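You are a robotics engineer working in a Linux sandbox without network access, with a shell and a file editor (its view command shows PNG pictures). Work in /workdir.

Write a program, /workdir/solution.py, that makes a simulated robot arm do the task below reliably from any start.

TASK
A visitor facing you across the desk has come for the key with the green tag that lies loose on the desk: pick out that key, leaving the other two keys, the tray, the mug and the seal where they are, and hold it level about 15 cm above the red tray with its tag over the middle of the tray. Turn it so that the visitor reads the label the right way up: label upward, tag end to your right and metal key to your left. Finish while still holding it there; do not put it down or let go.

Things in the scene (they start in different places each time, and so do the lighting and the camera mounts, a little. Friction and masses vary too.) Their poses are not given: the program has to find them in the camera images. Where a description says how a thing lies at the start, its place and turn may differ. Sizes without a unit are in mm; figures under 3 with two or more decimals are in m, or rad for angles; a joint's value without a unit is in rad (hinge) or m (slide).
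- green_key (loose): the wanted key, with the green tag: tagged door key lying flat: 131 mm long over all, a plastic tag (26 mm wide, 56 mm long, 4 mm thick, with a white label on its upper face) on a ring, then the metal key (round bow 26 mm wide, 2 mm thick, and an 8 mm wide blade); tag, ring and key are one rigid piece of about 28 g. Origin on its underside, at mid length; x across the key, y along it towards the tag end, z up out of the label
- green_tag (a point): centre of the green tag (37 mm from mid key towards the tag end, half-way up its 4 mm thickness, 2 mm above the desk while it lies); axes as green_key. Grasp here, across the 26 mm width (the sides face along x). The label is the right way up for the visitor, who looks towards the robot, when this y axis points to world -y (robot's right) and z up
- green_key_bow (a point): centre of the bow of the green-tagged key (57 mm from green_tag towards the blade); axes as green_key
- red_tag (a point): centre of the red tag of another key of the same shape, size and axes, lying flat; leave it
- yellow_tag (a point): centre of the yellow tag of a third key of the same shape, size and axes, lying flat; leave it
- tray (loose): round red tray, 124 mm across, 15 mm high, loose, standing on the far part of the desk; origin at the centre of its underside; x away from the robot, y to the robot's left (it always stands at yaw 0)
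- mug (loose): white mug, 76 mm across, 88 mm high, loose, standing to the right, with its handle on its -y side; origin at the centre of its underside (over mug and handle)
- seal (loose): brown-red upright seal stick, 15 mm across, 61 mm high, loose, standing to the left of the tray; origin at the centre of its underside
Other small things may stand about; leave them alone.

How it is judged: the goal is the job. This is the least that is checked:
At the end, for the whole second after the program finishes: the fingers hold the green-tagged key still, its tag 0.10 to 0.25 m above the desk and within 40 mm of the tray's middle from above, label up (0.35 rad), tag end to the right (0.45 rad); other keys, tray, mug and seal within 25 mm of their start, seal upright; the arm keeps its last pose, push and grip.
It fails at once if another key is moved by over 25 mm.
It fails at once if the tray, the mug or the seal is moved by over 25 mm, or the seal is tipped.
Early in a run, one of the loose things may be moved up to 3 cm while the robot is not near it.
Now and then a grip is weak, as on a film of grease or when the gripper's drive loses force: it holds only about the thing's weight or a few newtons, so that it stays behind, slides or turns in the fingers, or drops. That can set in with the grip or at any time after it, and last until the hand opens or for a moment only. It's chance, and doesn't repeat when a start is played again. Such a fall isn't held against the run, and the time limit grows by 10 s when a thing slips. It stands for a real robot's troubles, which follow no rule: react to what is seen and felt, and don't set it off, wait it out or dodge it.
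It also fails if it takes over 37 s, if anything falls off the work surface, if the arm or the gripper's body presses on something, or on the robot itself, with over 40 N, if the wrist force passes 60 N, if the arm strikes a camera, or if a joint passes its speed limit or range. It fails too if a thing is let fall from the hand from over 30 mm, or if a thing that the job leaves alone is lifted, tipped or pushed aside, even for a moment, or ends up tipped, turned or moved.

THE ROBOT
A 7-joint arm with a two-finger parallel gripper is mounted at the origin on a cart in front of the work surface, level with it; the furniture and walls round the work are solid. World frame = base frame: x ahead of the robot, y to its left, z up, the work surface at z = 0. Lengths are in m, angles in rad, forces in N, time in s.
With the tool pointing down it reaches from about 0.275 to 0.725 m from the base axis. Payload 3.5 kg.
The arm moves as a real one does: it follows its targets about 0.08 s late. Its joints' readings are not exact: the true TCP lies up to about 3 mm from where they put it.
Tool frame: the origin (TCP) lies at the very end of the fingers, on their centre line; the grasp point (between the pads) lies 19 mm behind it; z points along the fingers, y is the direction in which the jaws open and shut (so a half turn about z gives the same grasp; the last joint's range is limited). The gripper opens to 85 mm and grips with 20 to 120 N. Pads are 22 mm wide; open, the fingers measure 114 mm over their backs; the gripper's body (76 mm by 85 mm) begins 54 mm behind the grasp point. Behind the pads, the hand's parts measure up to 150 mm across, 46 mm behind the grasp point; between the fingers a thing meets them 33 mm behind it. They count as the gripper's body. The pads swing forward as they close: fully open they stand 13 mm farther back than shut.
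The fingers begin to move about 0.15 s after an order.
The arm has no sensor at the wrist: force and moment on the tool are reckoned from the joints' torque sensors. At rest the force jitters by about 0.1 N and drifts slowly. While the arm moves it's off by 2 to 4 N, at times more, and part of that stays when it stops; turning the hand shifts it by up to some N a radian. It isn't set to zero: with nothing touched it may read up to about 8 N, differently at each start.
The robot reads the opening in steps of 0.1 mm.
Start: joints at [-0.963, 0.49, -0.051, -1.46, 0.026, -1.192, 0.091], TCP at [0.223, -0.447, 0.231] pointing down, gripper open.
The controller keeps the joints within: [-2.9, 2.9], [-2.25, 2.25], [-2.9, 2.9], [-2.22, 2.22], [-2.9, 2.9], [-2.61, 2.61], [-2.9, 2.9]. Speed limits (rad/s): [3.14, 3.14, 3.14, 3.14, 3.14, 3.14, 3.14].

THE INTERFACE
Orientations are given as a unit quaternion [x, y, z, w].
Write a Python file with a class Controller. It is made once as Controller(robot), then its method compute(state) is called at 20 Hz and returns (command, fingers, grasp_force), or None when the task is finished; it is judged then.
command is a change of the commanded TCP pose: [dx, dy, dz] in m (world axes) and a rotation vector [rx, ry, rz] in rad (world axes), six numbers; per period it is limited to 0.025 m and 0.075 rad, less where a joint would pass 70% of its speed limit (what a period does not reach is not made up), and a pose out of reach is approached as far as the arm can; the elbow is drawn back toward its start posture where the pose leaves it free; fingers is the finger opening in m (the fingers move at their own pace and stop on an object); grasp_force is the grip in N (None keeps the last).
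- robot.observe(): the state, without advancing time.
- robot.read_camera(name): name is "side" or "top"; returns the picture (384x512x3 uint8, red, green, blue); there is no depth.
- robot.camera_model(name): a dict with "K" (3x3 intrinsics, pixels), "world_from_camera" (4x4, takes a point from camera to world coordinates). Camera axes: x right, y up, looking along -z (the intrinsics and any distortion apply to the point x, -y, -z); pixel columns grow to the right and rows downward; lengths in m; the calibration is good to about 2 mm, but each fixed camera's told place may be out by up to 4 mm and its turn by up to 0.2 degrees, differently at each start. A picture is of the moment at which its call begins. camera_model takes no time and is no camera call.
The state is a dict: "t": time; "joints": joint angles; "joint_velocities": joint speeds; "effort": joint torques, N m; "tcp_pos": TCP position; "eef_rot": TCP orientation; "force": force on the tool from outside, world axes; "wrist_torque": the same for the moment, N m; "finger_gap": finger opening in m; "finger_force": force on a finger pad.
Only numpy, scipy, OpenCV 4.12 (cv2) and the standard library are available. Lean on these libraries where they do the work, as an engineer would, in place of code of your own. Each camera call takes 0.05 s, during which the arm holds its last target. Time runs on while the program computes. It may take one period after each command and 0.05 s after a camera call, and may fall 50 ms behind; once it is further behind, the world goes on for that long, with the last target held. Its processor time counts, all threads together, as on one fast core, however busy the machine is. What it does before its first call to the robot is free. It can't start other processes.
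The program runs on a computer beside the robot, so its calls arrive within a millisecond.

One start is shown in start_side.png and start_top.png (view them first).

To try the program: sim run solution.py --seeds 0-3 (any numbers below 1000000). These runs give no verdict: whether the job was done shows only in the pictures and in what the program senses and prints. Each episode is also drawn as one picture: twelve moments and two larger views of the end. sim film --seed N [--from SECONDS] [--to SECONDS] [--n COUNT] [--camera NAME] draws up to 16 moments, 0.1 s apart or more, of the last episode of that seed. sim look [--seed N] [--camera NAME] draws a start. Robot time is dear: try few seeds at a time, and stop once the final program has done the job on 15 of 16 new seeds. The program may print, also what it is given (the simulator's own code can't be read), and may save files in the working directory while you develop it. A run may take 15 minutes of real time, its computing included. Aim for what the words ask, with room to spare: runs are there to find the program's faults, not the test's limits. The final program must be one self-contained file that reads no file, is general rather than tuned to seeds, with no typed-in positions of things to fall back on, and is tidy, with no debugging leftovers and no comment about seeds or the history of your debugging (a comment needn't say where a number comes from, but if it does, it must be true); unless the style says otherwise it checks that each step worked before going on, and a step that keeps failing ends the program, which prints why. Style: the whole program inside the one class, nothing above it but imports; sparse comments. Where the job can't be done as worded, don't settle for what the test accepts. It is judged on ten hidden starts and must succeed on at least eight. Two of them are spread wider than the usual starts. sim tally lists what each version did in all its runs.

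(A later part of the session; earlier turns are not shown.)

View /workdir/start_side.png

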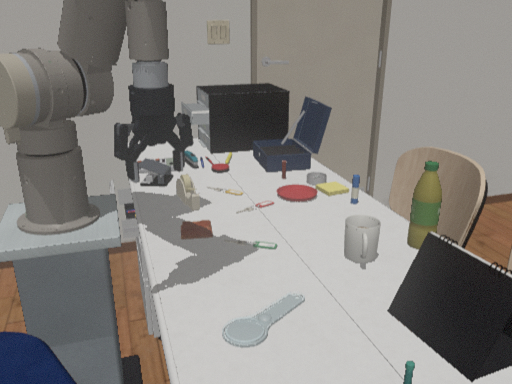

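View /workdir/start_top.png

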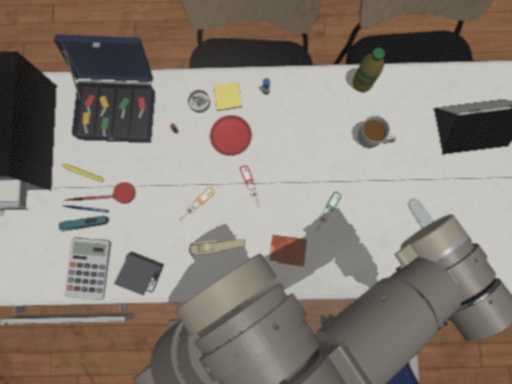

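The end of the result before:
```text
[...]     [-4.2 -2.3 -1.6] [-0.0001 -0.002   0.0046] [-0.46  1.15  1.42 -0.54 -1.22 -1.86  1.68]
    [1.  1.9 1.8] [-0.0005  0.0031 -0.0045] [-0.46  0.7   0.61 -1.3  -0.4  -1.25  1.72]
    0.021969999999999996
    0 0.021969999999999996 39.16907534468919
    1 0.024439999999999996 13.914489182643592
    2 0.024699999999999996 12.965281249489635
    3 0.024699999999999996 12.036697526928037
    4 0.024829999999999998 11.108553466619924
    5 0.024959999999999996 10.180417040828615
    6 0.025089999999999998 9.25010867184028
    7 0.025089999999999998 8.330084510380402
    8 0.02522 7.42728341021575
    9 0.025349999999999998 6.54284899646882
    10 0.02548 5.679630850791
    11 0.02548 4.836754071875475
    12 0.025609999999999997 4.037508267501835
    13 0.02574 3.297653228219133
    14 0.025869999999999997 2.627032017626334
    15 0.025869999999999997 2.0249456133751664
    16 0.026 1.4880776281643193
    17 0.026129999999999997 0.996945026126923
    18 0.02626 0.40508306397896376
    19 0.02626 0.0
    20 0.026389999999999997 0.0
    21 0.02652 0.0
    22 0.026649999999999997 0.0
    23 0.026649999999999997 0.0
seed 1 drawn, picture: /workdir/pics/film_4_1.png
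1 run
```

```bash
cd /workdir; python3 -c "
import cv2,numpy as np,pickle
log,im,m=pickle.load(open('exp2.pkl','rb'))
def proj(p,m):
    T=m['world_from_camera'];c=(p-T[:3,3])@T[:3,:3]*[1,-1,-1];return (m['K']@(c/c[2]))[:2]
ns=['closed','high','end','w10','w14','w16','w17','w18','w19','w20','w21','w23']
t=[]
for n in ns:
    u=proj(im[n][1]['tcp_pos'],m['side']).astype(int)
    t.append(cv2.resize(im[n][0]['side'][u[1]-24:u[1]+40,u[0]-32:u[0]+32],None,fx=6,fy=6,interpolation=cv2.INTER_CUBIC))
a=np.vstack([np.hstack(t[:4]),np.hstack(t[4:8]),np.hstack(t[8:]),np.hstack([im[n][0]['top'] for n in ('start','a','b')])])
cv2.imwrite('m.png',a[...,::-1])"
```

View /workdir/m.png

View /workdir/pics/film_4_1.png

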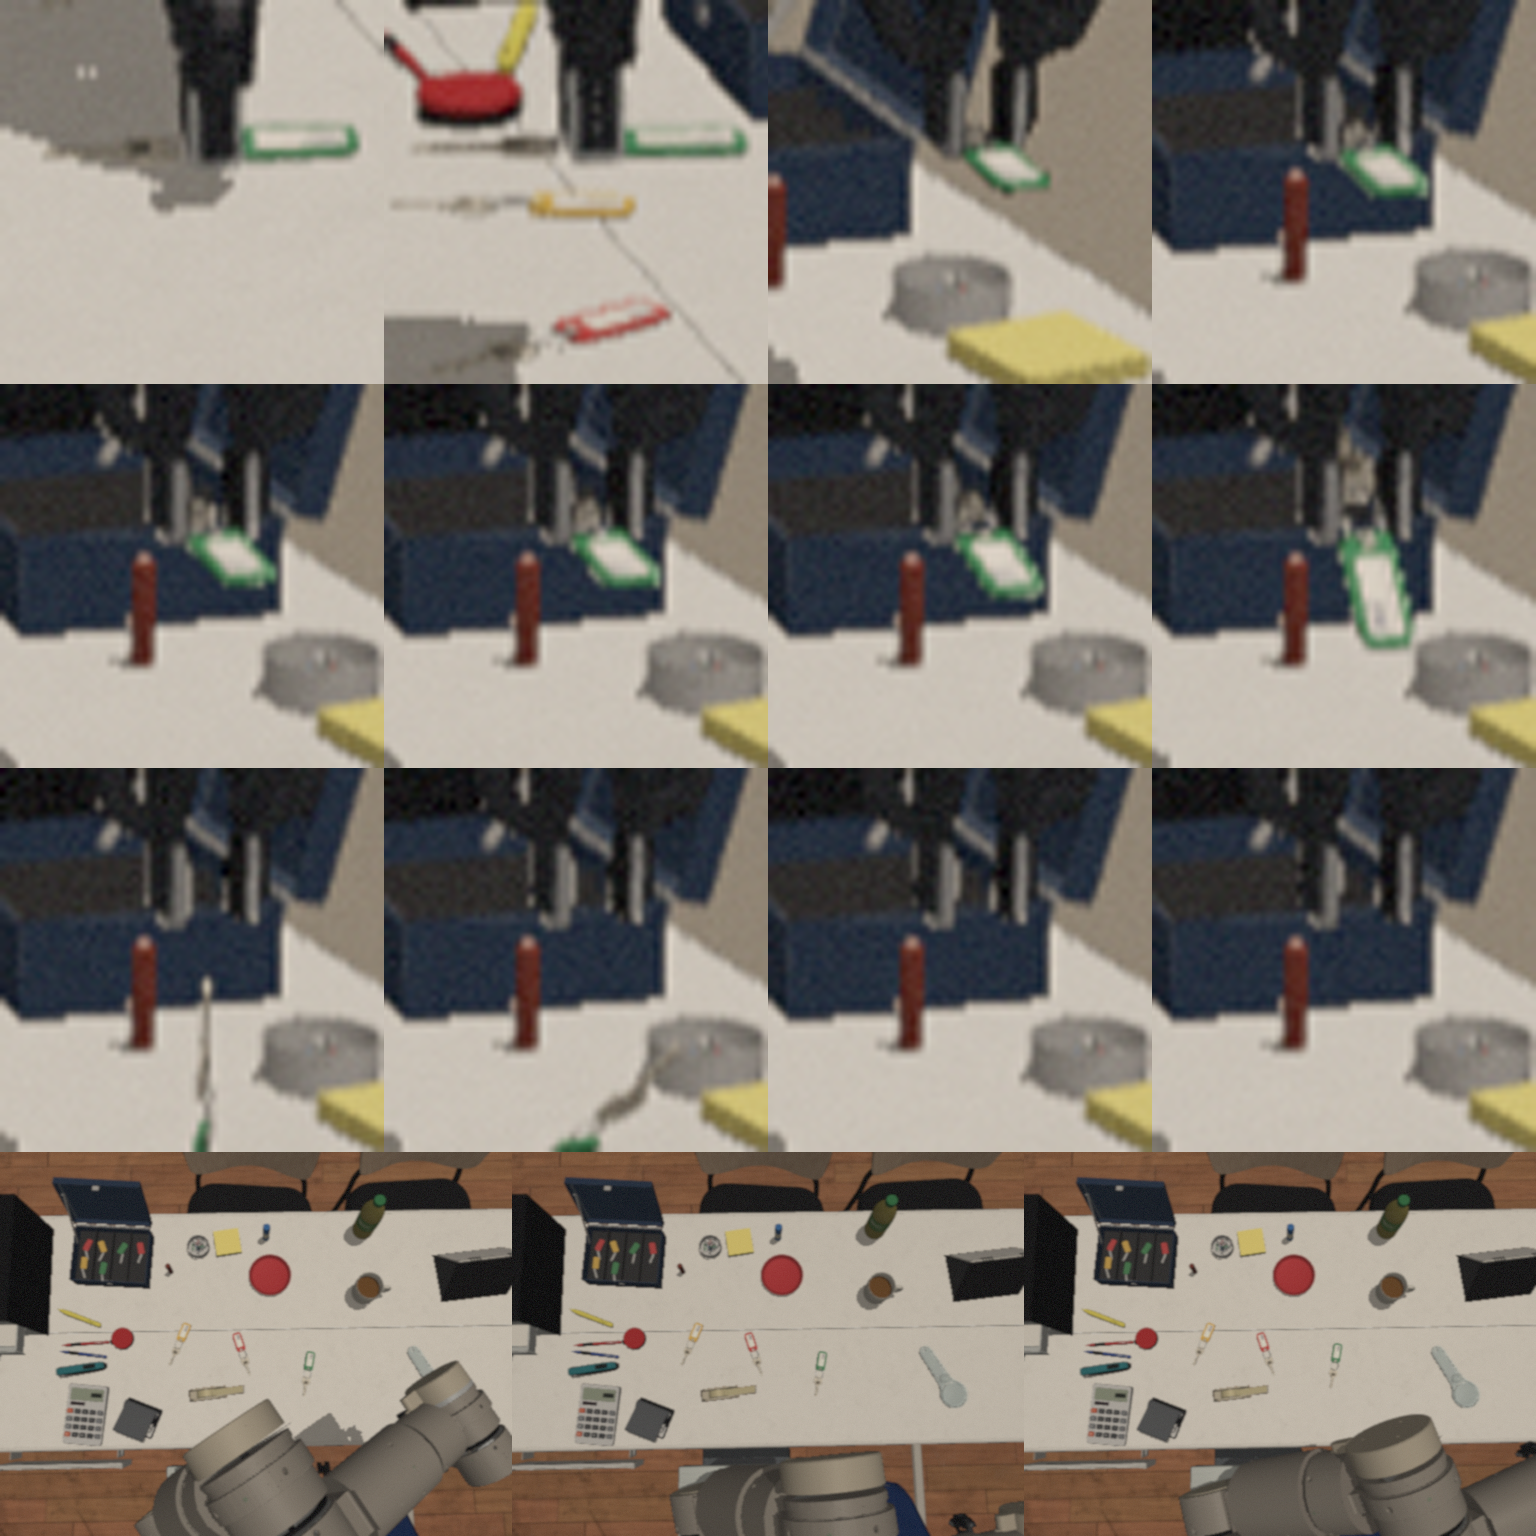

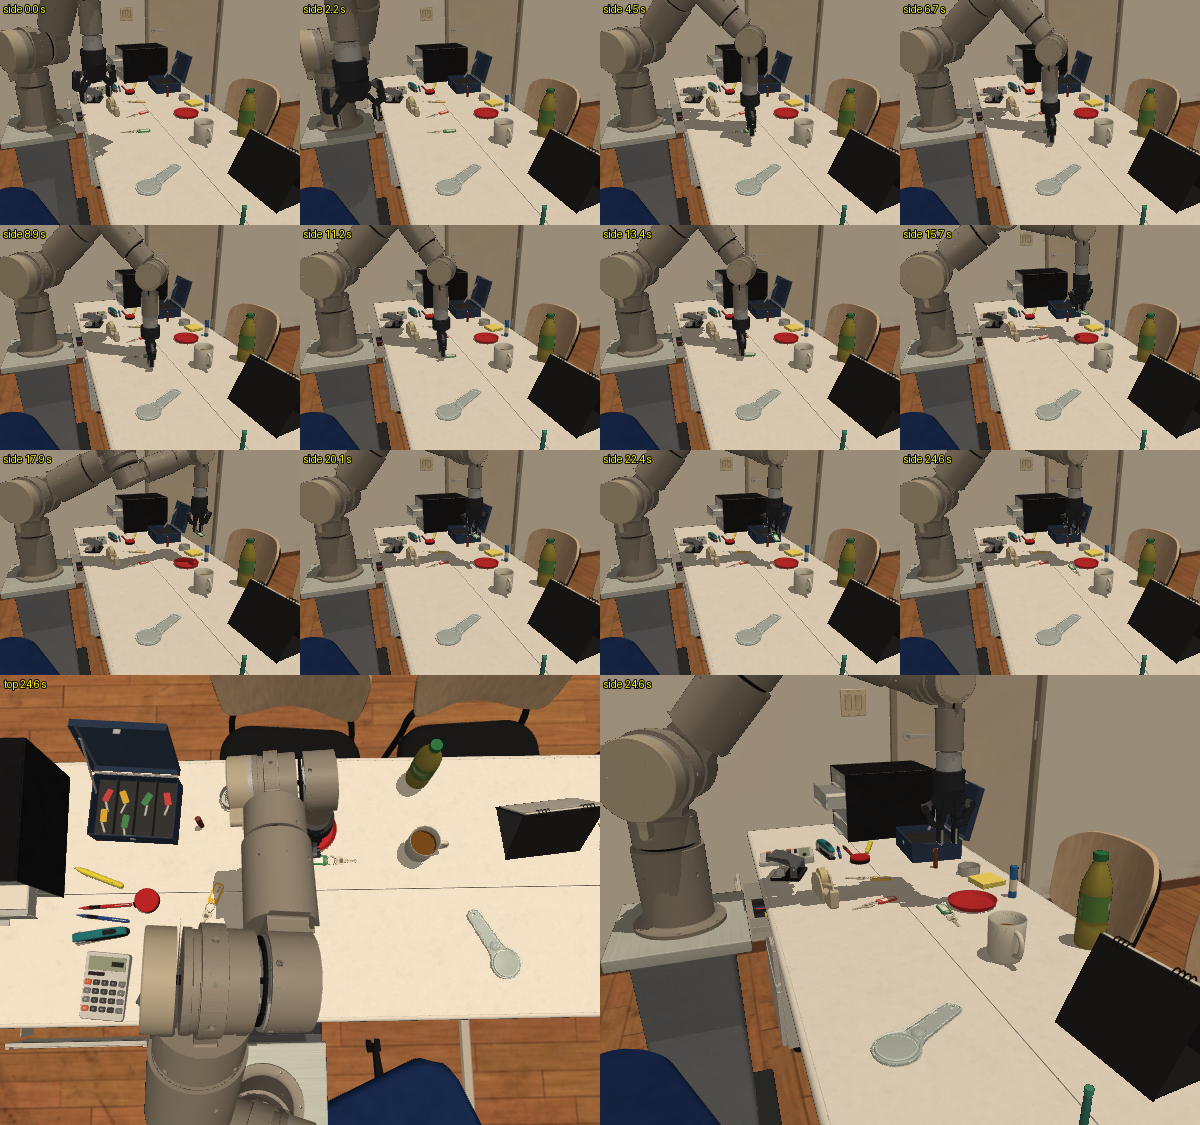

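```bash
cd /workdir; cat > solution.py <<'E'
from types import SimpleNamespace

import cv2
import numpy as np
from scipy.optimize import minimize
from scipy.spatial.transform import Rotation


class Controller:
    """Picks up the green-tagged key and holds it level over the red tray.

    Key frame: origin at the tag's centre, x across, y towards the tag end, z out of the label.
    A heading is the direction of that y axis; a positive pitch has the metal key hanging down.
    """

    PERIOD = 0.05
    TRIES = 5
    GRIP = 40.0
    TAG = np.array([0.013, 0.028, 0.002])  # half sizes
    KEY_END = -0.1025
    TRAY_RADIUS, TRAY_HEIGHT = 0.062, 0.015
    FINGER, PAD = 0.0145, 0.011  # finger thickness, half the pad width
    SURVEY_POSE = np.array([0.0, -0.5, 0.23])  # the arm is out of both cameras' way here
    TRAVEL_Z, HOVER_Z, TEST_Z, SHOW_Z = 0.11, 0.045, 0.025, 0.16
    SHOW_HEADING = -np.pi / 2
    CELL = 0.002

    class Retry(Exception):
        pass

    class Abort(Exception):
        pass

    def __init__(self, robot):
        cv2.setNumThreads(1)
        x, y = np.meshgrid(np.arange(0.2, 0.9, self.CELL), np.arange(-0.55, 0.45, self.CELL), indexing="ij")
        self.grid = np.dstack([x, y])
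        self.robot = robot
        self.cameras = {name: robot.camera_model(name) for name in ("top", "side")}
        self.opening, self.grip = 0.085, self.GRIP
        self.steps = self.job()

    def compute(self, state):
        self.state = state
        try:
            return next(self.steps), self.opening, self.grip
        except StopIteration:
            print("Holding the green key over the tray.")
        except self.Abort as why:
            print(f"Giving up: {why}.")
        return None

    # The job

    def job(self):
        self.put_down_at = None
        self.reach = 0.025
        for _ in range(self.TRIES):
            try:
                scene = yield from self.survey()
                grasp = self.plan_grasp(scene)
                yield from self.approach(scene, grasp)
                yield from self.pick(grasp)
                yield from self.present(scene, grasp)
                return
            except self.Retry as why:
                print(f"{self.state['t']:.1f} s: {why}.")
                last = why
            yield from self.withdraw()
        raise self.Abort(f"{last} (after {self.TRIES} tries)")

    def survey(self):
        yield from self.move(self.SURVEY_POSE, -np.pi / 2, tolerance=0.03)
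        top, side = self.look("top"), self.look("side")
        tray = self.find_tray(top)
        key = self.find_key(top, "green")
        if tray is None or key is None:
            raise self.Retry(f"the {'tray' if tray is None else 'green key'} is not in sight")
        if not key.label_up:
            raise self.Abort("the green key lies label down, and this hand cannot turn it over")
        others = [k for k in (self.find_key(top, c) for c in ("red", "yellow")) if k is not None]
        return SimpleNamespace(key=key, others=others, tray=tray, side=side, side_tray=self.find_tray(side),
                               side_key=self.fit_lying(side, "green", key.xy, key.heading, turn=False))

    def plan_grasp(self, scene):
        """Chooses where along the tag to grip, and how far out each finger comes down."""
        key = scene.key
        axes = self.key_axes(key.heading)[:2, :2]
        angles = np.linspace(0, 2 * np.pi, 120)
        ring = np.c_[np.cos(angles), np.sin(angles)]
        things = [scene.tray + ring * r for r in (self.TRAY_RADIUS - 0.01, self.TRAY_RADIUS)]
        outline = np.array([(x * (0.013 if y > -0.07 else 0.004), y)
                            for y in np.linspace(self.KEY_END, self.TAG[1], 40) for x in (-1, 0, 1)])
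        things += [k.xy + outline @ self.key_axes(k.heading)[:2, :2].T for k in scene.others]
        across, along = ((np.vstack(things) - key.xy) @ axes).T

        def play(slide, sign):
            beside = (abs(along - slide) < self.PAD + 0.004) & (sign * across > 0)
            slot = np.min(sign * across[beside], initial=1.0) - self.TAG[0] - self.FINGER
            return min(slot / 2, self.reach - self.TAG[0])

        slide = max((-0.006, 0.0, 0.006, -0.012, 0.012), key=lambda s: min(play(s, -1), play(s, 1), 0.006))
        left, right = play(slide, -1), play(slide, 1)
        if min(left, right) < -0.002:
            raise self.Retry("there is no room for the fingers beside the tag")
        left, right = max(left, 0.004), max(right, 0.004)

        # The side view sharpens the position across its own line of sight.
        xy = key.xy
        on_tray = np.min(np.linalg.norm(xy + outline @ axes.T - scene.tray, axis=1)) < self.TRAY_RADIUS
        if scene.side_key.match > 0.7 and not on_tray:
            sight = xy - self.cameras["side"]["world_from_camera"][:2, 3]
            normal = np.array([-sight[1], sight[0]]) / np.linalg.norm(sight)
            xy = xy + 0.5 * normal * (normal @ (scene.side_key.xy - xy))
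        azimuth = np.arctan2(xy[1], xy[0])
        return SimpleNamespace(xy=xy + axes @ [(right - left) / 2, slide], heading=key.heading, slide=slide,
                               opening=2 * self.TAG[0] + left + right, on_tray=on_tray, pitch=0.0,
                               flip=0.0 if np.cos(key.heading - azimuth) > 0 else np.pi)

    def approach(self, scene, grasp):
        self.opening = grasp.opening
        yaw = grasp.heading + grasp.flip
        yield from self.move([*grasp.xy, self.TRAVEL_Z], yaw, tolerance=0.03)
        yield from self.move([*grasp.xy, self.HOVER_Z], yaw, tolerance=0.003)
        side = self.look("side")
        before = scene.side_key
        now = self.fit_lying(side, "green", before.xy, before.heading, turn=False)
        if before.match > 0.6 and (now.match < before.match - 0.2 or np.linalg.norm(now.xy - before.xy) > 0.005):
            raise self.Retry("the green key has moved")
        near = np.linalg.norm(self.grid - before.xy, axis=2) < 0.05
        for colour in ("red", "yellow"):
            gained = self.plan_view(side, side.tints[colour] - scene.side.tints[colour], 0.002)
            if np.sum(gained[near] > 0.25) > 25:
                raise self.Retry("something has moved in beside the green key")

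    def pick(self, grasp):
        yaw = grasp.heading + grasp.flip
        yield from self.move([*grasp.xy, 0.022 if grasp.on_tray else 0.006], yaw)
        yield from self.pause(0.15)
        floor = yield from self.touch_down()
        swing = self.tip_setback(self.state["finger_gap"]) - self.tip_setback(2 * self.TAG[0])
        grasp.z = floor + swing + 0.0004
        yield from self.move([*grasp.xy, grasp.z], yaw, tolerance=0.0005)
        if self.put_down_at is None:
            self.put_down_at = grasp
        self.opening = 0.0
        yield from self.pause(0.65)
        if not self.gripping():
            self.reach += 0.005
            raise self.Retry("the fingers missed the tag")
        yield from self.move([*grasp.xy, grasp.z + self.TEST_Z + 0.015 * grasp.on_tray], yaw, carrying=True)
        held = self.fit_held(self.look("side"), grasp)
        if held.match < 0.6 or abs(held.slide) > 0.022 or abs(held.pitch) > (0.4 if grasp.on_tray else 0.12):
            yield from self.put_back(grasp, held.pitch, grasp)
            raise self.Retry("the key did not come up level in the fingers")
        if grasp.on_tray:
            grasp.pitch = held.pitch

    def present(self, scene, grasp):
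        yield from self.move([*grasp.xy, self.TRAVEL_Z], grasp.heading + grasp.flip, tolerance=0.03, carrying=True)
        tray = self.track_tray(self.look("side"), scene, scene.tray)
        for _ in range(3):
            target = np.array([*tray, self.SHOW_Z]) + grasp.slide * self.key_axes(self.SHOW_HEADING)[:, 1]
            yield from self.move(target, self.SHOW_HEADING + grasp.flip, pitch=-grasp.pitch * np.cos(grasp.flip),
                                 speed=0.22, tolerance=0.003, carrying=True)
            side = self.look("side")
            held = self.fit_held(side, grasp)
            yield from self.pause(self.PERIOD)
            self.check_grip()
            if held.match < 0.5 or abs(held.pitch - grasp.pitch) > 0.2:
                yield from self.put_back(grasp, held.pitch, self.put_down_at)
                raise self.Retry("the key turned in the fingers")
            aimed_at, tray = tray, self.track_tray(side, scene, tray)
            if np.linalg.norm(tray - aimed_at) + np.linalg.norm(self.state["tcp_pos"] - target) < 0.012:
                return
        raise self.Abort("the hand does not reach the middle of the tray")

    def put_back(self, grasp, pitch, place):
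        """Lays the key on the desk, swinging it down about the tip of its blade if it droops."""
        yaw = place.heading + grasp.flip
        length = grasp.slide - self.KEY_END
        along = self.key_axes(place.heading)[:, 1]
        rest = np.array([*place.xy, place.z + 0.002])
        arc = [rest + length * ((np.cos(a) - 1) * along + [0, 0, np.sin(a)])
               for a in np.linspace(np.clip(pitch, 0.15, 1.2), 0, 4)]
        self.grip = 20.0
        if np.linalg.norm(self.state["tcp_pos"][:2] - place.xy) > 0.01:
            yield from self.move([*arc[0][:2], self.SHOW_Z], yaw, speed=0.22, tolerance=0.01, carrying=True)
            yield from self.move(arc[0] + [0, 0, 0.015], yaw, speed=0.22, tolerance=0.01, carrying=True)
        else:
            arc = [rest]
        for point in arc:
            yield from self.move(point, yaw, speed=0.06, tolerance=0.01, carrying=True, force_limit=20.0)

    def withdraw(self):
        if self.opening == 0.0:
            if self.state["finger_gap"] > 0.004 and self.state["tcp_pos"][2] > self.TEST_Z:
                yield from self.touch_down(speed=0.03, force=8.0)
            self.opening = 0.042
            yield from self.pause(0.45)
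        self.grip = self.GRIP
        x, y, z = self.state["tcp_pos"]
        if z < self.TRAVEL_Z:
            yield from self.move([x, y, self.TRAVEL_Z + 0.02], self.hand_yaw(), tolerance=0.03)

    def gripping(self):
        return 0.019 < self.state["finger_gap"] < 0.03

    def check_grip(self):
        if self.state["finger_gap"] < 0.012:
            yield from self.pause(0.3)
            raise self.Retry("the key slipped out of the fingers")

    # Motion

    def pause(self, seconds):
        for _ in range(round(seconds / self.PERIOD)):
            yield np.zeros(6)

    def hand_yaw(self):
        x_axis = Rotation.from_quat(self.state["eef_rot"]).as_matrix()[:, 0]
        return np.arctan2(x_axis[1], x_axis[0])

    def move(self, goal, yaw, pitch=0.0, speed=0.33, tolerance=0.001, carrying=False, force_limit=np.inf):
        """Swings about the base to a tool-down pose, then servos on to it."""
        def polar(point, angle):
            azimuth = np.arctan2(point[1], point[0])
            twist = (angle - azimuth + np.pi) % (2 * np.pi) - np.pi
            return np.array([np.hypot(point[0], point[1]), azimuth, point[2], azimuth + twist])

        def hand():
            return Rotation.from_quat(self.state["eef_rot"])

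        goal = np.asarray(goal, float)
        attitude = Rotation.from_euler("xyz", [np.pi, -pitch, yaw])
        start, end = polar(self.state["tcp_pos"], self.hand_yaw()), polar(goal, yaw)
        turn = end[3] - start[3]
        lean = ((Rotation.from_euler("z", turn) * hand()).inv() * attitude).as_rotvec()
        distance = np.linalg.norm((end - start)[:3] * [1, max(start[0], end[0]), 1])
        seconds = max(distance / speed, 1.8 * np.sqrt(distance), (abs(turn) + np.linalg.norm(lean)) / 0.9, 0.1)
        u = np.linspace(0, 1, int(np.ceil(seconds / self.PERIOD)) + 1)
        u = u * u * (3 - 2 * u)
        r, azimuth, z, _ = (start + np.outer(u, end - start)).T
        points = np.c_[r * np.cos(azimuth), r * np.sin(azimuth), z]
        turns = Rotation.from_euler("z", u * turn) * hand() * Rotation.from_rotvec(np.outer(u, lean))
        path = np.c_[np.diff(points, axis=0), (turns[1:] * turns[:-1].inv()).as_rotvec()]
        path = np.vstack([path, np.zeros((2, 6))])
        unloaded = self.state["force"].copy()
        for i in range(len(path) + 30):
            if carrying:
                yield from self.check_grip()
            if np.linalg.norm(self.state["force"] - unloaded) > force_limit:
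                return
            if i < len(path):
                yield path[i]
                continue
            error = np.r_[goal - self.state["tcp_pos"], (attitude * hand().inv()).as_rotvec()]
            if np.linalg.norm(error[:3]) < tolerance and np.linalg.norm(error[3:]) < 0.005 + 2 * tolerance:
                return
            yield 0.2 * np.clip(error, -0.04, 0.04)

    def touch_down(self, speed=0.01, force=4.0):
        unloaded = self.state["force"][2]
        while self.state["force"][2] - unloaded < force:
            if self.state["tcp_pos"][2] < -0.016:
                raise self.Retry("the fingers did not feel the desk")
            yield np.array([0, 0, -speed * self.PERIOD, 0, 0, 0])
        return self.state["tcp_pos"][2]

    @staticmethod
    def tip_setback(gap):
        """How far the fingertips stand behind the TCP as their links swing open."""
        return 0.057 - np.sqrt(0.057 ** 2 - (gap / 2 - 0.005) ** 2)

    # Vision

    @staticmethod
    def key_axes(heading):
        c, s = np.cos(heading), np.sin(heading)
        return np.array([[s, c, 0], [-c, s, 0], [0, 0, 1]])

    def project(self, name, points):
        pose = self.cameras[name]["world_from_camera"]
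        rays = (points - pose[:3, 3]) @ pose[:3, :3] * [1, -1, -1] @ self.cameras[name]["K"].T
        return rays[..., :2] / rays[..., 2:]

    def sample(self, view, image, xy, z):
        points = np.concatenate([xy, np.full(xy.shape[:-1] + (1,), z)], axis=-1)
        return cv2.remap(image, self.project(view.name, points).astype(np.float32), None, cv2.INTER_LINEAR)

    def plan_view(self, view, image, z):
        return self.sample(view, image, self.grid, z)

    def look(self, name):
        """Takes a picture, balances it on the desk's white and splits it into colour strengths."""
        view = SimpleNamespace(name=name)
        image = self.robot.read_camera(name).astype(np.float32)
        desk = self.sample(view, image, self.grid[60:260:5, 100:400:5], 0.0).reshape(-1, 3)
        image /= np.percentile(desk, 65, axis=0).astype(np.float32)
        r, g, b = cv2.split(image)
        view.light = (r + g + b) / 3
        scale = 1 / np.maximum(cv2.blur(view.light, (5, 5)), 0.45)
        red = (r - g - np.maximum(g - b, 0)) * scale
        by_red = cv2.dilate(red, np.ones((5, 5), np.uint8)) > 0.4
        green = np.where(by_red, 1.5 * (g - b), np.minimum(g - r, 2 * (g - b))) * scale
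        yellow = np.minimum(g - b, r - b) * scale
        view.tints = {"red": np.clip(red, 0, 0.6), "green": np.clip(green, 0, 0.6), "yellow": np.clip(yellow, 0, 0.6)}
        return view

    def find_tray(self, view):
        red = (self.plan_view(view, view.tints["red"], self.TRAY_HEIGHT) > 0.35).astype(np.float32)
        radius = self.TRAY_RADIUS / self.CELL
        disc = (np.hypot(*np.mgrid[-32:33, -32:33]) <= radius).astype(np.float32)
        cover = cv2.filter2D(red, -1, disc / disc.sum(), borderType=cv2.BORDER_CONSTANT)
        if cover.max() < 0.6:
            return None
        return self.grid[cover > cover.max() - 0.01].mean(axis=0)

    def track_tray(self, side, scene, last):
        seen = self.find_tray(side)
        if seen is None or scene.side_tray is None:
            return last
        shift = seen - scene.side_tray
        return scene.tray + shift * (np.linalg.norm(shift) > 0.006)

    def find_key(self, view, colour):
        """Tries the tag's model on every tag-sized patch of its colour that lies on the desk or the tray."""
        tint = self.plan_view(view, view.tints[colour], 0.004)
        dark = (self.plan_view(view, view.light, 0.0) < 0.3).astype(np.float32)
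        if colour == "red":
            tint[cv2.morphologyEx(tint, cv2.MORPH_OPEN, np.ones((15, 15), np.uint8)) > 0.2] = 0
        mask = cv2.morphologyEx(np.uint8(tint > (0.07 if colour == "green" else 0.14)), cv2.MORPH_CLOSE,
                                np.ones((3, 3), np.uint8))
        count, labels = cv2.connectedComponents(mask)
        surround = cv2.blur(dark, (35, 35))
        found = []
        for label in np.flatnonzero(np.bincount(labels.ravel())[1:count] > 60) + 1:
            patch = labels == label
            centre, (a, b), angle = cv2.minAreaRect(self.grid[patch].astype(np.float32) * 1000)
            if not (40 < max(a, b) < 80 and 15 < min(a, b) < 45) or surround[patch].mean() > 0.4:
                continue
            heading = np.radians(angle + 90 * (b > a))
            fits = [self.fit_lying(view, colour, np.array(centre) / 1000, heading + turn, label_up=up)
                    for turn, up in ((0, True), (np.pi, True), (0, False))]
            found.append(max(fits, key=lambda k: k.match + 0.3 * self.metal_contrast(view, k)))
        best = max(found, key=lambda k: k.match, default=None)
        return best if best is not None and best.match > 0.6 else None

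    def metal_contrast(self, view, key):
        """How much the line on which the metal key should lie stands out from the surface to both sides."""
        local = np.dstack(np.meshgrid([-0.016, 0.0, 0.016], np.linspace(-0.095, -0.045, 20)))
        left, middle, right = self.sample(view, view.light, key.xy + local @ self.key_axes(key.heading)[:2, :2].T, 0.002).T
        return np.mean(abs(middle - np.clip(middle, np.minimum(left, right), np.maximum(left, right))))

    def draw_tag(self, name, corner, centre, axes, label_up=True, fingers=()):
        """The tag's colour strength as the camera would see it, in a 48 pixel window."""
        eye = self.cameras[name]["world_from_camera"][:3, 3]
        canvas = np.zeros((192, 192), np.uint8)

        def paint(points, value):
            pixels = (self.project(name, points) - corner + 0.5) * 4 - 0.5
            cv2.fillConvexPoly(canvas, cv2.convexHull(np.int32(np.round(pixels * 16))), value, cv2.LINE_AA, 4)

        signs = np.array([(x, y, z) for x in (-1, 1) for y in (-1, 1) for z in (-1, 1)])
        paint(centre + signs * (self.TAG - [0.0005, 0.0005, 0.0]) @ axes.T, 255)
        if label_up and (eye - centre) @ axes[:, 2] > 0:
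            paint(centre + (signs * [0.009, 0.019, 0.0] + [0.0, 0.005, self.TAG[2]]) @ axes.T, 0)
        for middle, hand_axes in fingers:
            if (eye - centre) @ hand_axes[:, 0] * ((middle - centre) @ hand_axes[:, 0]) > 0:
                paint(middle + signs * [0.005, self.PAD, 0.02] @ hand_axes.T, 0)
        small = cv2.resize(canvas.astype(np.float32), (48, 48), interpolation=cv2.INTER_AREA)
        return cv2.GaussianBlur(small, (0, 0), 0.7)

    def window(self, view, colour, point):
        corner = np.round(self.project(view.name, point)) - 24
        return corner, cv2.getRectSubPix(view.tints[colour], (48, 48), tuple(corner + 23.5))

    @staticmethod
    def likeness(seen, drawn):
        """Correlation of picture and model, in and closely around the model."""
        near = cv2.dilate(np.uint8(drawn > 20), np.ones((7, 7), np.uint8)) > 0
        if not near.any():
            return 0.0
        a, b = seen[near] - seen[near].mean(), drawn[near] - drawn[near].mean()
        return float(a @ b / (np.sqrt((a @ a + 1e-4 * a.size) * (b @ b)) + 1e-9))

    @staticmethod
    def climb(score, start, steps):
        simplex = np.vstack([np.zeros(len(start)), np.eye(len(start))])
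        best = minimize(lambda p: -score(start + p * steps), simplex[0], method="Nelder-Mead",
                        options=dict(initial_simplex=simplex, xatol=0.05, fatol=0.002, maxfev=40 * len(start)))
        return start + best.x * steps, -best.fun

    def fit_lying(self, view, colour, xy, heading, label_up=True, turn=True):
        corner, seen = self.window(view, colour, np.array([*xy, self.TAG[2]]))

        def score(p):
            axes = self.key_axes(p[2] if turn else heading)
            return self.likeness(seen, self.draw_tag(view.name, corner, np.array([*p[:2], self.TAG[2]]), axes, label_up))

        n = 3 if turn else 2
        starts = [np.array([*xy, heading])[:n]]
        if not turn:
            starts = [xy + [dx, dy] for dx in (-0.007, 0, 0.007) for dy in np.linspace(-0.024, 0.024, 7)]
        p, match = self.climb(score, max(starts, key=score), np.array([0.003, 0.003, 0.08])[:n])
        return SimpleNamespace(xy=p[:2], heading=p[2] if turn else heading, match=match, label_up=label_up)

    def fit_held(self, view, grasp):
        """Finds the key's pitch in the fingers and where along the tag they hold it."""
        tool = Rotation.from_quat(self.state["eef_rot"]).as_matrix()
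        sign = np.cos(grasp.flip)
        hand = np.c_[sign * tool[:, 1], sign * tool[:, 0], -tool[:, 2]]
        pinch = self.state["tcp_pos"] + 0.002 * hand[:, 2]
        corner, seen = self.window(view, "green", pinch)
        fingers = [(pinch + hand @ [side * (self.TAG[0] + 0.004), 0, 0.0185], hand) for side in (-1, 1)]

        def draw(pitch, slide, shift=0.0):
            c, s = np.cos(pitch), np.sin(pitch)
            axes = hand @ [[1, 0, 0], [0, c, -s], [0, s, c]]
            return self.draw_tag(view.name, corner - shift, pinch - slide * axes[:, 1], axes, True, fingers)

        starts = []
        for pitch in np.arange(-0.6, 1.6, 0.15):
            scores = cv2.matchTemplate(seen, draw(pitch, grasp.slide)[4:-4, 4:-4], cv2.TM_CCOEFF_NORMED)
            _, best, _, where = cv2.minMaxLoc(scores)
            starts.append((best, np.array([pitch, grasp.slide, where[0] - 4, where[1] - 4])))
        fits = [self.climb(lambda p: self.likeness(seen, draw(p[0], p[1], p[2:])), start, np.array([0.08, 0.004, 0.7, 0.7]))
                for _, start in sorted(starts, key=lambda s: -s[0])[:2]]
        p, match = max(fits, key=lambda fit: fit[1])
        return SimpleNamespace(pitch=p[0], slide=p[1], shift=p[2:], match=match)
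E
sed -i 's/^            self.check_grip()$/            yield from self.check_grip()/' solution.py
cat > off.py <<'E'
import pickle,numpy as np,cv2,glob,time
from solution import Controller
np.set_printoptions(precision=4,suppress=True)
class Rb:
    def __init__(s,m): s.m=m
    def camera_model(s,n): return s.m[n]
    def read_camera(s,n): return s.im[n]
def fmt(k): return None if k is None else {a:(np.round(b,4) if not isinstance(b,bool) else b) for a,b in vars(k).items()}
if __name__=="__main__":
  from types import SimpleNamespace as NS
  log,im,m=pickle.load(open('exp1.pkl','rb'))
  rb=Rb(m);c=Controller(rb)
  for i in range(1,13):
    rb.im={'top':cv2.imread(f'pics/look_{i}.png')[...,::-1]}
    t=time.time();v=c.look('top');print(i,c.find_tray(v))
    for col in('green','red','yellow'):
        k=c.find_key(v,col)
        if k is None: print('   ',col,None);continue
        k2=c.fit_lying(v,col,k.xy,k.heading+np.pi);k3=c.fit_lying(v,col,k.xy,k.heading,False)
        print('   ',col,k.xy,round(np.degrees(k.heading)),'%.3f rev %.3f down %.3f metal %.3f %.3f'%(k.match,k2.match,k3.match,c.metal_contrast(v,k),c.metal_contrast(v,k2)),k.label_up)
  print(time.time()-t)
  for f,ns,sl in(('exp1',['closed','lift','high','end'],0),('exp2',['closed','high','end','w10','w16','w17','w18','w20'],-.036)):
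    log,im,m=pickle.load(open(f+'.pkl','rb'))
    for n in ns:
        rb.im,c.state=im[n];t=time.time();v=c.look('side')
        print(f,n,fmt(c.fit_held(v,NS(flip=0.,slide=sl))),c.find_tray(v),round(time.time()-t,2))
  log,im,m=pickle.load(open('exp1.pkl','rb'))
  for n in('start','hover','low'):
    rb.im=im[n][0];print(fmt(c.fit_lying(c.look('side'),'green',np.array([.434,-.242]),-.15,turn=False)))
E
python3 off.py
```

```text
1 [ 0.6873 -0.1338]
    green [ 0.4348 -0.2423] 348 0.911 rev 0.626 down 0.676 metal 0.154 0.005 True
    red [ 0.4932 -0.0403] 17 0.930 rev 0.687 down 0.654 metal 0.168 0.004 True
    yellow [0.5247 0.1183] 337 0.932 rev 0.682 down 0.704 metal 0.179 0.003 True
2 [ 0.619  -0.2264]
    green [ 0.5019 -0.1043] 320 0.885 rev 0.600 down 0.645 metal 0.208 0.002 True
    red [0.4821 0.0364] 318 0.902 rev 0.674 down 0.720 metal 0.201 0.026 True
    yellow [ 0.4702 -0.3   ] 333 0.884 rev 0.638 down 0.717 metal 0.234 0.017 True
3 [ 0.5668 -0.018 ]
    green [ 0.4064 -0.2514] 315 0.895 rev 0.628 down 0.644 metal 0.075 0.001 True
    red [ 0.4901 -0.1012] 349 0.911 rev 0.647 down 0.663 metal 0.066 0.003 True
    yellow [0.4511 0.1178] 357 0.903 rev 0.646 down 0.693 metal 0.077 0.003 True
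4 [0.5836 0.1124]
    green [ 0.4469 -0.1738] 316 0.925 rev 0.650 down 0.670 metal 0.133 0.026 True
    red [0.4509 0.1483] 328 0.924 rev 0.695 down 0.699 metal 0.120 0.003 True
    yellow [ 0.5213 -0.2378] 335 0.932 rev 0.675 down 0.701 metal 0.061 0.002 True
5 [ 0.6361 -0.1332]
    green [ 0.5529 -0.055 ] 301 0.883 rev 0.638 down 0.697 metal 0.091 0.014 True
    red [ 0.4855 -0.2051] 348 0.889 rev 0.675 down 0.700 metal 0.109 0.001 True
    yellow [ 0.328  -0.1849] 322 0.866 rev 0.612 down 0.613 metal 0.006 0.001 True
6 [0.6154 0.0258]
    green [0.5089 0.081 ] 326 0.900 rev 0.655 down 0.709 metal 0.097 0.008 True
    red [ 0.4831 -0.2555] 343 0.901 rev 0.682 down 0.709 metal 0.089 0.001 True
    yellow [ 0.5737 -0.1116] 354 0.908 rev 0.670 down 0.710 metal 0.084 0.003 True
7 [ 0.6067 -0.1898]
    green [ 0.5396 -0.041 ] 6 0.909 rev 0.630 down 0.639 metal 0.131 0.002 True
    red [ 0.5445 -0.2827] 321 0.919 rev 0.679 down 0.676 metal 0.152 0.019 True
    yellow [0.4814 0.1273] 322 0.938 rev 0.704 down 0.690 metal 0.150 0.016 True
8 [ 0.575 -0.113]
    green [ 0.5047 -0.2701] 341 0.888 rev 0.620 down 0.663 metal 0.123 0.001 True
    red [0.5064 0.1306] 350 0.906 rev 0.655 down 0.707 metal 0.103 0.001 True
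    yellow [ 0.3696 -0.2377] 306 0.892 rev 0.632 down 0.620 metal 0.095 0.002 True
9 [ 0.5622 -0.1442]
    green [ 0.5197 -0.0127] 364 0.889 rev 0.609 down 0.679 metal 0.115 0.003 True
    red [ 0.4871 -0.2535] 349 0.898 rev 0.665 down 0.702 metal 0.112 0.003 True
    yellow [0.502 0.055] 318 0.915 rev 0.684 down 0.727 metal 0.131 0.002 True
10 [ 0.6033 -0.0373]
    green [ 0.4535 -0.1746] 339 0.900 rev 0.627 down 0.659 metal 0.120 0.009 True
    red [ 0.4717 -0.2543] 328 0.895 rev 0.663 down 0.699 metal 0.082 0.008 True
    yellow [0.5367 0.0653] 325 0.910 rev 0.677 down 0.737 metal 0.163 0.016 True
11 [ 0.607  -0.2594]
    green [ 0.447  -0.3744] 326 0.911 rev 0.649 down 0.642 metal 0.189 0.005 True
    red [0.4329 0.0835] 307 0.917 rev 0.685 down 0.669 metal 0.209 0.006 True
    yellow [ 0.4488 -0.13  ] 327 0.906 rev 0.688 down 0.699 metal 0.183 0.017 True
12 [ 0.5516 -0.013 ]
    green [ 0.5393 -0.1928] 294 0.866 rev 0.640 down 0.685 metal 0.134 0.002 True
    red [ 0.536  -0.2869] 315 0.904 rev 0.656 down 0.715 metal 0.114 0.002 True
    yellow [0.4973 0.1156] 350 0.910 rev 0.651 down 0.707 metal 0.136 0.002 True
0.1509113311767578
exp1 closed {'pitch': np.float64(0.0608), 'slide': np.float64(-0.0008), 'shift': array([2.1448, 0.8374]), 'match': np.float64(0.8723)} [ 0.6882 -0.1542] 0.04
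exp1 lift {'pitch': np.float64(0.0451), 'slide': np.float64(-0.0006), 'shift': array([2.2587, 0.9617]), 'match': np.float64(0.8685)} [ 0.688 -0.154] 0.04
exp1 high {'pitch': np.float64(0.0526), 'slide': np.float64(-0.0024), 'shift': array([1.8204, 1.2056]), 'match': np.float64(0.8287)} [ 0.6882 -0.1542] 0.04
exp1 end {'pitch': np.float64(0.0516), 'slide': np.float64(-0.0014), 'shift': array([1.1967, 0.7377]), 'match': np.float64(0.8333)} [ 0.6878 -0.1549] 0.04
exp2 closed {'pitch': np.float64(-0.0054), 'slide': np.float64(-0.0349), 'shift': array([1.0439, 0.4347]), 'match': np.float64(0.8973)} [ 0.688 -0.154] 0.07
exp2 high {'pitch': np.float64(-0.0617), 'slide': np.float64(-0.0347), 'shift': array([ 1.2209, -0.2509]), 'match': np.float64(0.9187)} [ 0.688 -0.154] 0.04
exp2 end {'pitch': np.float64(-0.0204), 'slide': np.float64(-0.0273), 'shift': array([1.7333, 0.3059]), 'match': np.float64(0.8233)} [ 0.688 -0.155] 0.05
exp2 w10 {'pitch': np.float64(-0.022), 'slide': np.float64(-0.0305), 'shift': array([1.2692, 0.5831]), 'match': np.float64(0.8636)} [ 0.6882 -0.1542] 0.05
exp2 w16 {'pitch': np.float64(-0.091), 'slide': np.float64(-0.0302), 'shift': array([1.3494, 0.3542]), 'match': np.float64(0.8467)} [ 0.6882 -0.1542] 0.04
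exp2 w17 {'pitch': np.float64(-0.1824), 'slide': np.float64(-0.0328), 'shift': array([ 1.2087, -0.2937]), 'match': np.float64(0.8232)} [ 0.688 -0.154] 0.04
exp2 w18 {'pitch': np.float64(-0.8229), 'slide': np.float64(-0.031), 'shift': array([ 1.9479, -0.9383]), 'match': np.float64(0.8162)} [ 0.6882 -0.1542] 0.05
exp2 w20 {'pitch': np.float64(0.4946), 'slide': np.float64(-0.0254), 'shift': array([ 0.0325, -1.8246]), 'match': np.float64(0.1297)} [ 0.6878 -0.1538] 0.04
{'xy': array([ 0.4396, -0.2499]), 'heading': np.float64(-0.15), 'match': np.float64(0.8704), 'label_up': True}
{'xy': array([ 0.4391, -0.2504]), 'heading': np.float64(-0.15), 'match': np.float64(0.8853), 'label_up': True}
{'xy': array([ 0.4392, -0.2502]), 'heading': np.float64(-0.15), 'match': np.float64(0.8847), 'label_up': True}
```

```bash
cd /workdir; python3 - <<'E'
s=open('solution.py').read()
s=s.replace('''        yield from self.move([*grasp.xy, grasp.z + self.TEST_Z + 0.015 * grasp.on_tray], yaw, carrying=True)
        held = self.fit_held(self.look("side"), grasp)
        if held.match < 0.6 or abs(held.slide) > 0.022 or abs(held.pitch) > (0.4 if grasp.on_tray else 0.12):
''','''        lying = self.fit_held(self.look("side"), grasp)
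        if lying.match > 0.7 and abs(lying.slide) > 0.022:
            raise self.Retry("the fingers closed on the very end of the tag")
        yield from self.move([*grasp.xy, grasp.z + self.TEST_Z], yaw, carrying=True)
        held = self.fit_held(self.look("side"), grasp)
        turned = lying.match > 0.7 and abs(held.pitch - lying.pitch) > 0.12
        if held.match < 0.6 or turned or abs(held.pitch) > (0.4 if grasp.on_tray else 0.2):
''')
s=s.replace("np.arange(-0.6, 1.6, 0.15)","np.arange(-1.2, 1.6, 0.15)").replace("[4:-4, 4:-4]","[5:-5, 5:-5]").replace("where[0] - 4, where[1] - 4","where[0] - 5, where[1] - 5")
open('solution.py','w').write(s)
E
cat > wrap.txt <<'E'

import pickle, time, os
Base = Controller
class Controller(Base):
    INJECT = None
    def __init__(s, robot):
        super().__init__(robot); s.log=[]; s.pics=[]; s.inj=0
        np.set_printoptions(precision=4,suppress=True)
        outer=s
        class Rb:
            def read_camera(_, n):
                im=robot.read_camera(n); outer.pics.append((n,im,outer.state)); return im
        s.robot=Rb()
    def compute(s, st):
        o=super().compute(st); s.log.append((st,o))
        if o is None:
            print('end t=%.1f'%st['t'],st['tcp_pos'],st['joints'].round(2),st['finger_gap'],round(st['finger_force'],1))
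            g=[(round(a['t'],2),round(a['finger_gap']*1000,1),round(a['finger_force'])) for (a,b),(p,q) in zip(s.log[1:],s.log) if q[1]==0 and p['finger_force']>1 and p['finger_gap']<.0245 and abs(a['finger_force']-p['finger_force'])+abs(a['finger_gap']-p['finger_gap'])*1e4>4]
            print('grip events',g[:14])
            pickle.dump((s.log,s.pics,s.cameras),open('/workdir/data/run_%d.pkl'%(time.time()*1000),'wb'))
        elif s.INJECT: o=s.INJECT(o)
        return o
    def plan_grasp(s, sc):
        g=super().plan_grasp(sc)
        print('t=%.1f key'%s.state['t'],sc.key.xy,'h %.2f m %.2f'%(sc.key.heading,sc.key.match),'side',sc.side_key.xy-sc.key.xy,'%.2f'%sc.side_key.match,'tray',sc.tray,'n',len(sc.others),'open %.3f slide %.3f'%(g.opening,g.slide),g.on_tray); return g
    def fit_held(s, v, g):
        h=super().fit_held(v,g); print('  t=%.1f held p %.2f s %.3f m %.2f'%(s.state['t'],h.pitch,h.slide,h.match),h.shift.round(1),'gap %.1f F %.0f z %.1f fz %.1f'%(s.state['finger_gap']*1e3,s.state['finger_force'],s.state['tcp_pos'][2]*1e3,s.state['force'][2])); return h
    def touch_down(s,*a,**k):
        z=yield from super().touch_down(*a,**k); print('  t=%.1f touch %.1f'%(s.state['t'],z*1e3)); return z
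E
cat solution.py wrap.txt > dev.py; sim run dev.py --seeds 0-3
```

```text
seed 0: stopped at 37.00 s: out of time (37.0 s, 0.66 s of it while the program computed)
  peaks (forces smoothed over 0.04 s; joint_speed as a share of its limit): {'wrist_N': 33.16, 'joint_speed': 0.22}
  printed:
    t=1.0 key [ 0.5936 -0.0192] h 0.21 m 0.91 side [-0.0051 -0.0004] 0.82 tray [ 0.6418 -0.1322] n 2 open 0.050 slide -0.006 False
    4.8 s: the green key has moved.
    t=8.4 key [ 0.5963 -0.0364] h 0.21 m 0.91 side [-0.0036 -0.0001] 0.85 tray [ 0.6413 -0.1322] n 2 open 0.046 slide -0.006 False
      t=14.1 touch -3.0
      t=15.2 held p -0.02 s -0.004 m 0.84 [-0.5  0.7] gap 23.7 F 40 z 1.3 fz -2.6
      t=15.8 held p 0.96 s -0.007 m 0.80 [-1.5 -2. ] gap 23.7 F 39 z 25.2 fz -6.4
    16.2 s: the key did not come up level in the fingers.
    t=20.3 key [ 0.5933 -0.0335] h 0.22 m 0.92 side [-0.0039  0.0001] 0.86 tray [ 0.6413 -0.1322] n 2 open 0.048 slide -0.006 False
      t=26.1 touch -3.2
      t=27.2 held p 0.01 s -0.003 m 0.82 [-0.1  0.5] gap 23.5 F 40 z 1.5 fz -0.5
      t=27.8 held p 1.00 s -0.008 m 0.82 [-1.8 -1.8] gap 23.5 F 39 z 25.2 fz -5.9
    28.2 s: the key did not come up level in the fingers.
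    t=32.3 key [ 0.5905 -0.0315] h 0.23 m 0.91 side [-0.0042 -0.0006] 0.86 tray [ 0.6413 -0.1322] n 2 open 0.050 slide -0.006 False
seed 1: ran (11.42 s, 0.12 s of it while the program computed)
  peaks (forces smoothed over 0.04 s; joint_speed as a share of its limit): {'wrist_N': 14.35, 'joint_speed': 0.52}
  printed:
    t=1.0 key [ 0.4346 -0.2423] h 6.08 m 0.91 side [ 0.0046 -0.0077] 0.87 tray [ 0.6873 -0.1338] n 2 open 0.050 slide -0.006 False
      t=5.8 touch -3.5
      t=7.0 held p 0.05 s -0.003 m 0.88 [2.3 0.8] gap 23.7 F 40 z 1.4 fz 7.5
      t=7.5 held p 0.05 s -0.003 m 0.88 [2.3 1. ] gap 23.7 F 39 z 25.6 fz -2.2
      t=10.0 held p 0.05 s -0.005 m 0.86 [1.1 0.7] gap 23.7 F 39 z 157.6 fz -1.7
    Holding the green key over the tray.
    end t=10.1 [ 0.6874 -0.1284  0.1616] [-0.12  1.05  0.07 -0.6  -0.06 -1.49  1.49] 0.023659999999999997 39.1
    grip events []
seed 2: ran (17.56 s, 0.26 s of it while the program computed)
  peaks (forces smoothed over 0.04 s; joint_speed as a share of its limit): {'wrist_N': 10.99, 'joint_speed': 0.34}
  printed:
    t=1.0 key [ 0.5168 -0.0971] h 5.59 m 0.91 side [-0.0018  0.0106] 0.87 tray [ 0.636 -0.224] n 2 open 0.050 slide -0.006 False
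    4.2 s: the green key has moved.
    t=7.3 key [ 0.5317 -0.087 ] h 5.58 m 0.90 side [-0.0017  0.0111] 0.88 tray [ 0.636 -0.224] n 2 open 0.050 slide -0.006 False
      t=12.5 touch -3.5
      t=13.6 held p 0.01 s -0.003 m 0.82 [ 0.8 -1.4] gap 23.8 F 39 z 1.4 fz -4.0
      t=14.1 held p 0.05 s -0.002 m 0.77 [ 0.8 -1.4] gap 23.8 F 39 z 25.3 fz -5.0
      t=16.2 held p 0.02 s -0.007 m 0.84 [-0.9 -1.7] gap 23.8 F 39 z 159.6 fz -4.2
    Holding the green key over the tray.
    end t=16.3 [ 0.6365 -0.2178  0.1622] [-0.27  0.95  0.06 -0.8  -0.05 -1.39  1.34] 0.02379 39.1
    grip events []
seed 3: ran (32.13 s, 0.48 s of it while the program computed)
  peaks (forces smoothed over 0.04 s; joint_speed as a share of its limit): {'wrist_N': 12.17, 'joint_speed': 0.42}
  printed:
    t=1.0 key [ 0.4187 -0.2456] h 5.50 m 0.91 side [ 0.0008 -0.0005] 0.82 tray [ 0.581 -0.007] n 2 open 0.050 slide -0.006 False
    3.8 s: the green key has moved.
    t=6.2 key [ 0.4396 -0.2538] h 5.49 m 0.92 side [ 0.0006 -0.0004] 0.82 tray [ 0.581 -0.007] n 2 open 0.050 slide -0.006 False
      t=11.0 touch -3.6
      t=12.2 held p 0.04 s -0.001 m 0.85 [1.8 1.2] gap 23.8 F 39 z 1.3 fz -1.1
      t=12.7 held p 0.04 s -0.000 m 0.86 [1.9 1.3] gap 23.8 F 39 z 25.5 fz -0.5
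      t=15.2 held p 0.22 s 0.003 m 0.90 [0.4 3.4] gap 23.8 F 39 z 158.1 fz -0.2
    18.8 s: the key turned in the fingers.
    t=21.7 key [ 0.4389 -0.2544] h 5.50 m 0.92 side [ 0.0003 -0.0006] 0.83 tray [ 0.581 -0.007] n 2 open 0.050 slide -0.006 False
      t=26.5 touch -3.6
      t=27.7 held p 0.04 s -0.002 m 0.85 [1.5 1.2] gap 23.8 F 39 z 1.2 fz -1.1
      t=28.3 held p 0.04 s -0.000 m 0.85 [1.9 1.3] gap 23.8 F 39 z 25.2 fz 0.6
      t=30.7 held p 0.02 s -0.002 m 0.91 [0.3 1.5] gap 23.8 F 39 z 158.1 fz 0.3
    Holding the green key over the tray.
    end t=30.8 [ 0.5808 -0.0016  0.1603] [ 0.14  0.76 -0.1  -1.22  0.08 -1.16  1.61] 0.02379 39.2
    grip events []
seed 0 drawn, picture: /workdir/pics/film_8_0.png
seed 1 drawn, picture: /workdir/pics/film_8_1.png
seed 2 drawn, picture: /workdir/pics/film_8_2.png
seed 3 drawn, picture: /workdir/pics/film_8_3.png
4 run
```

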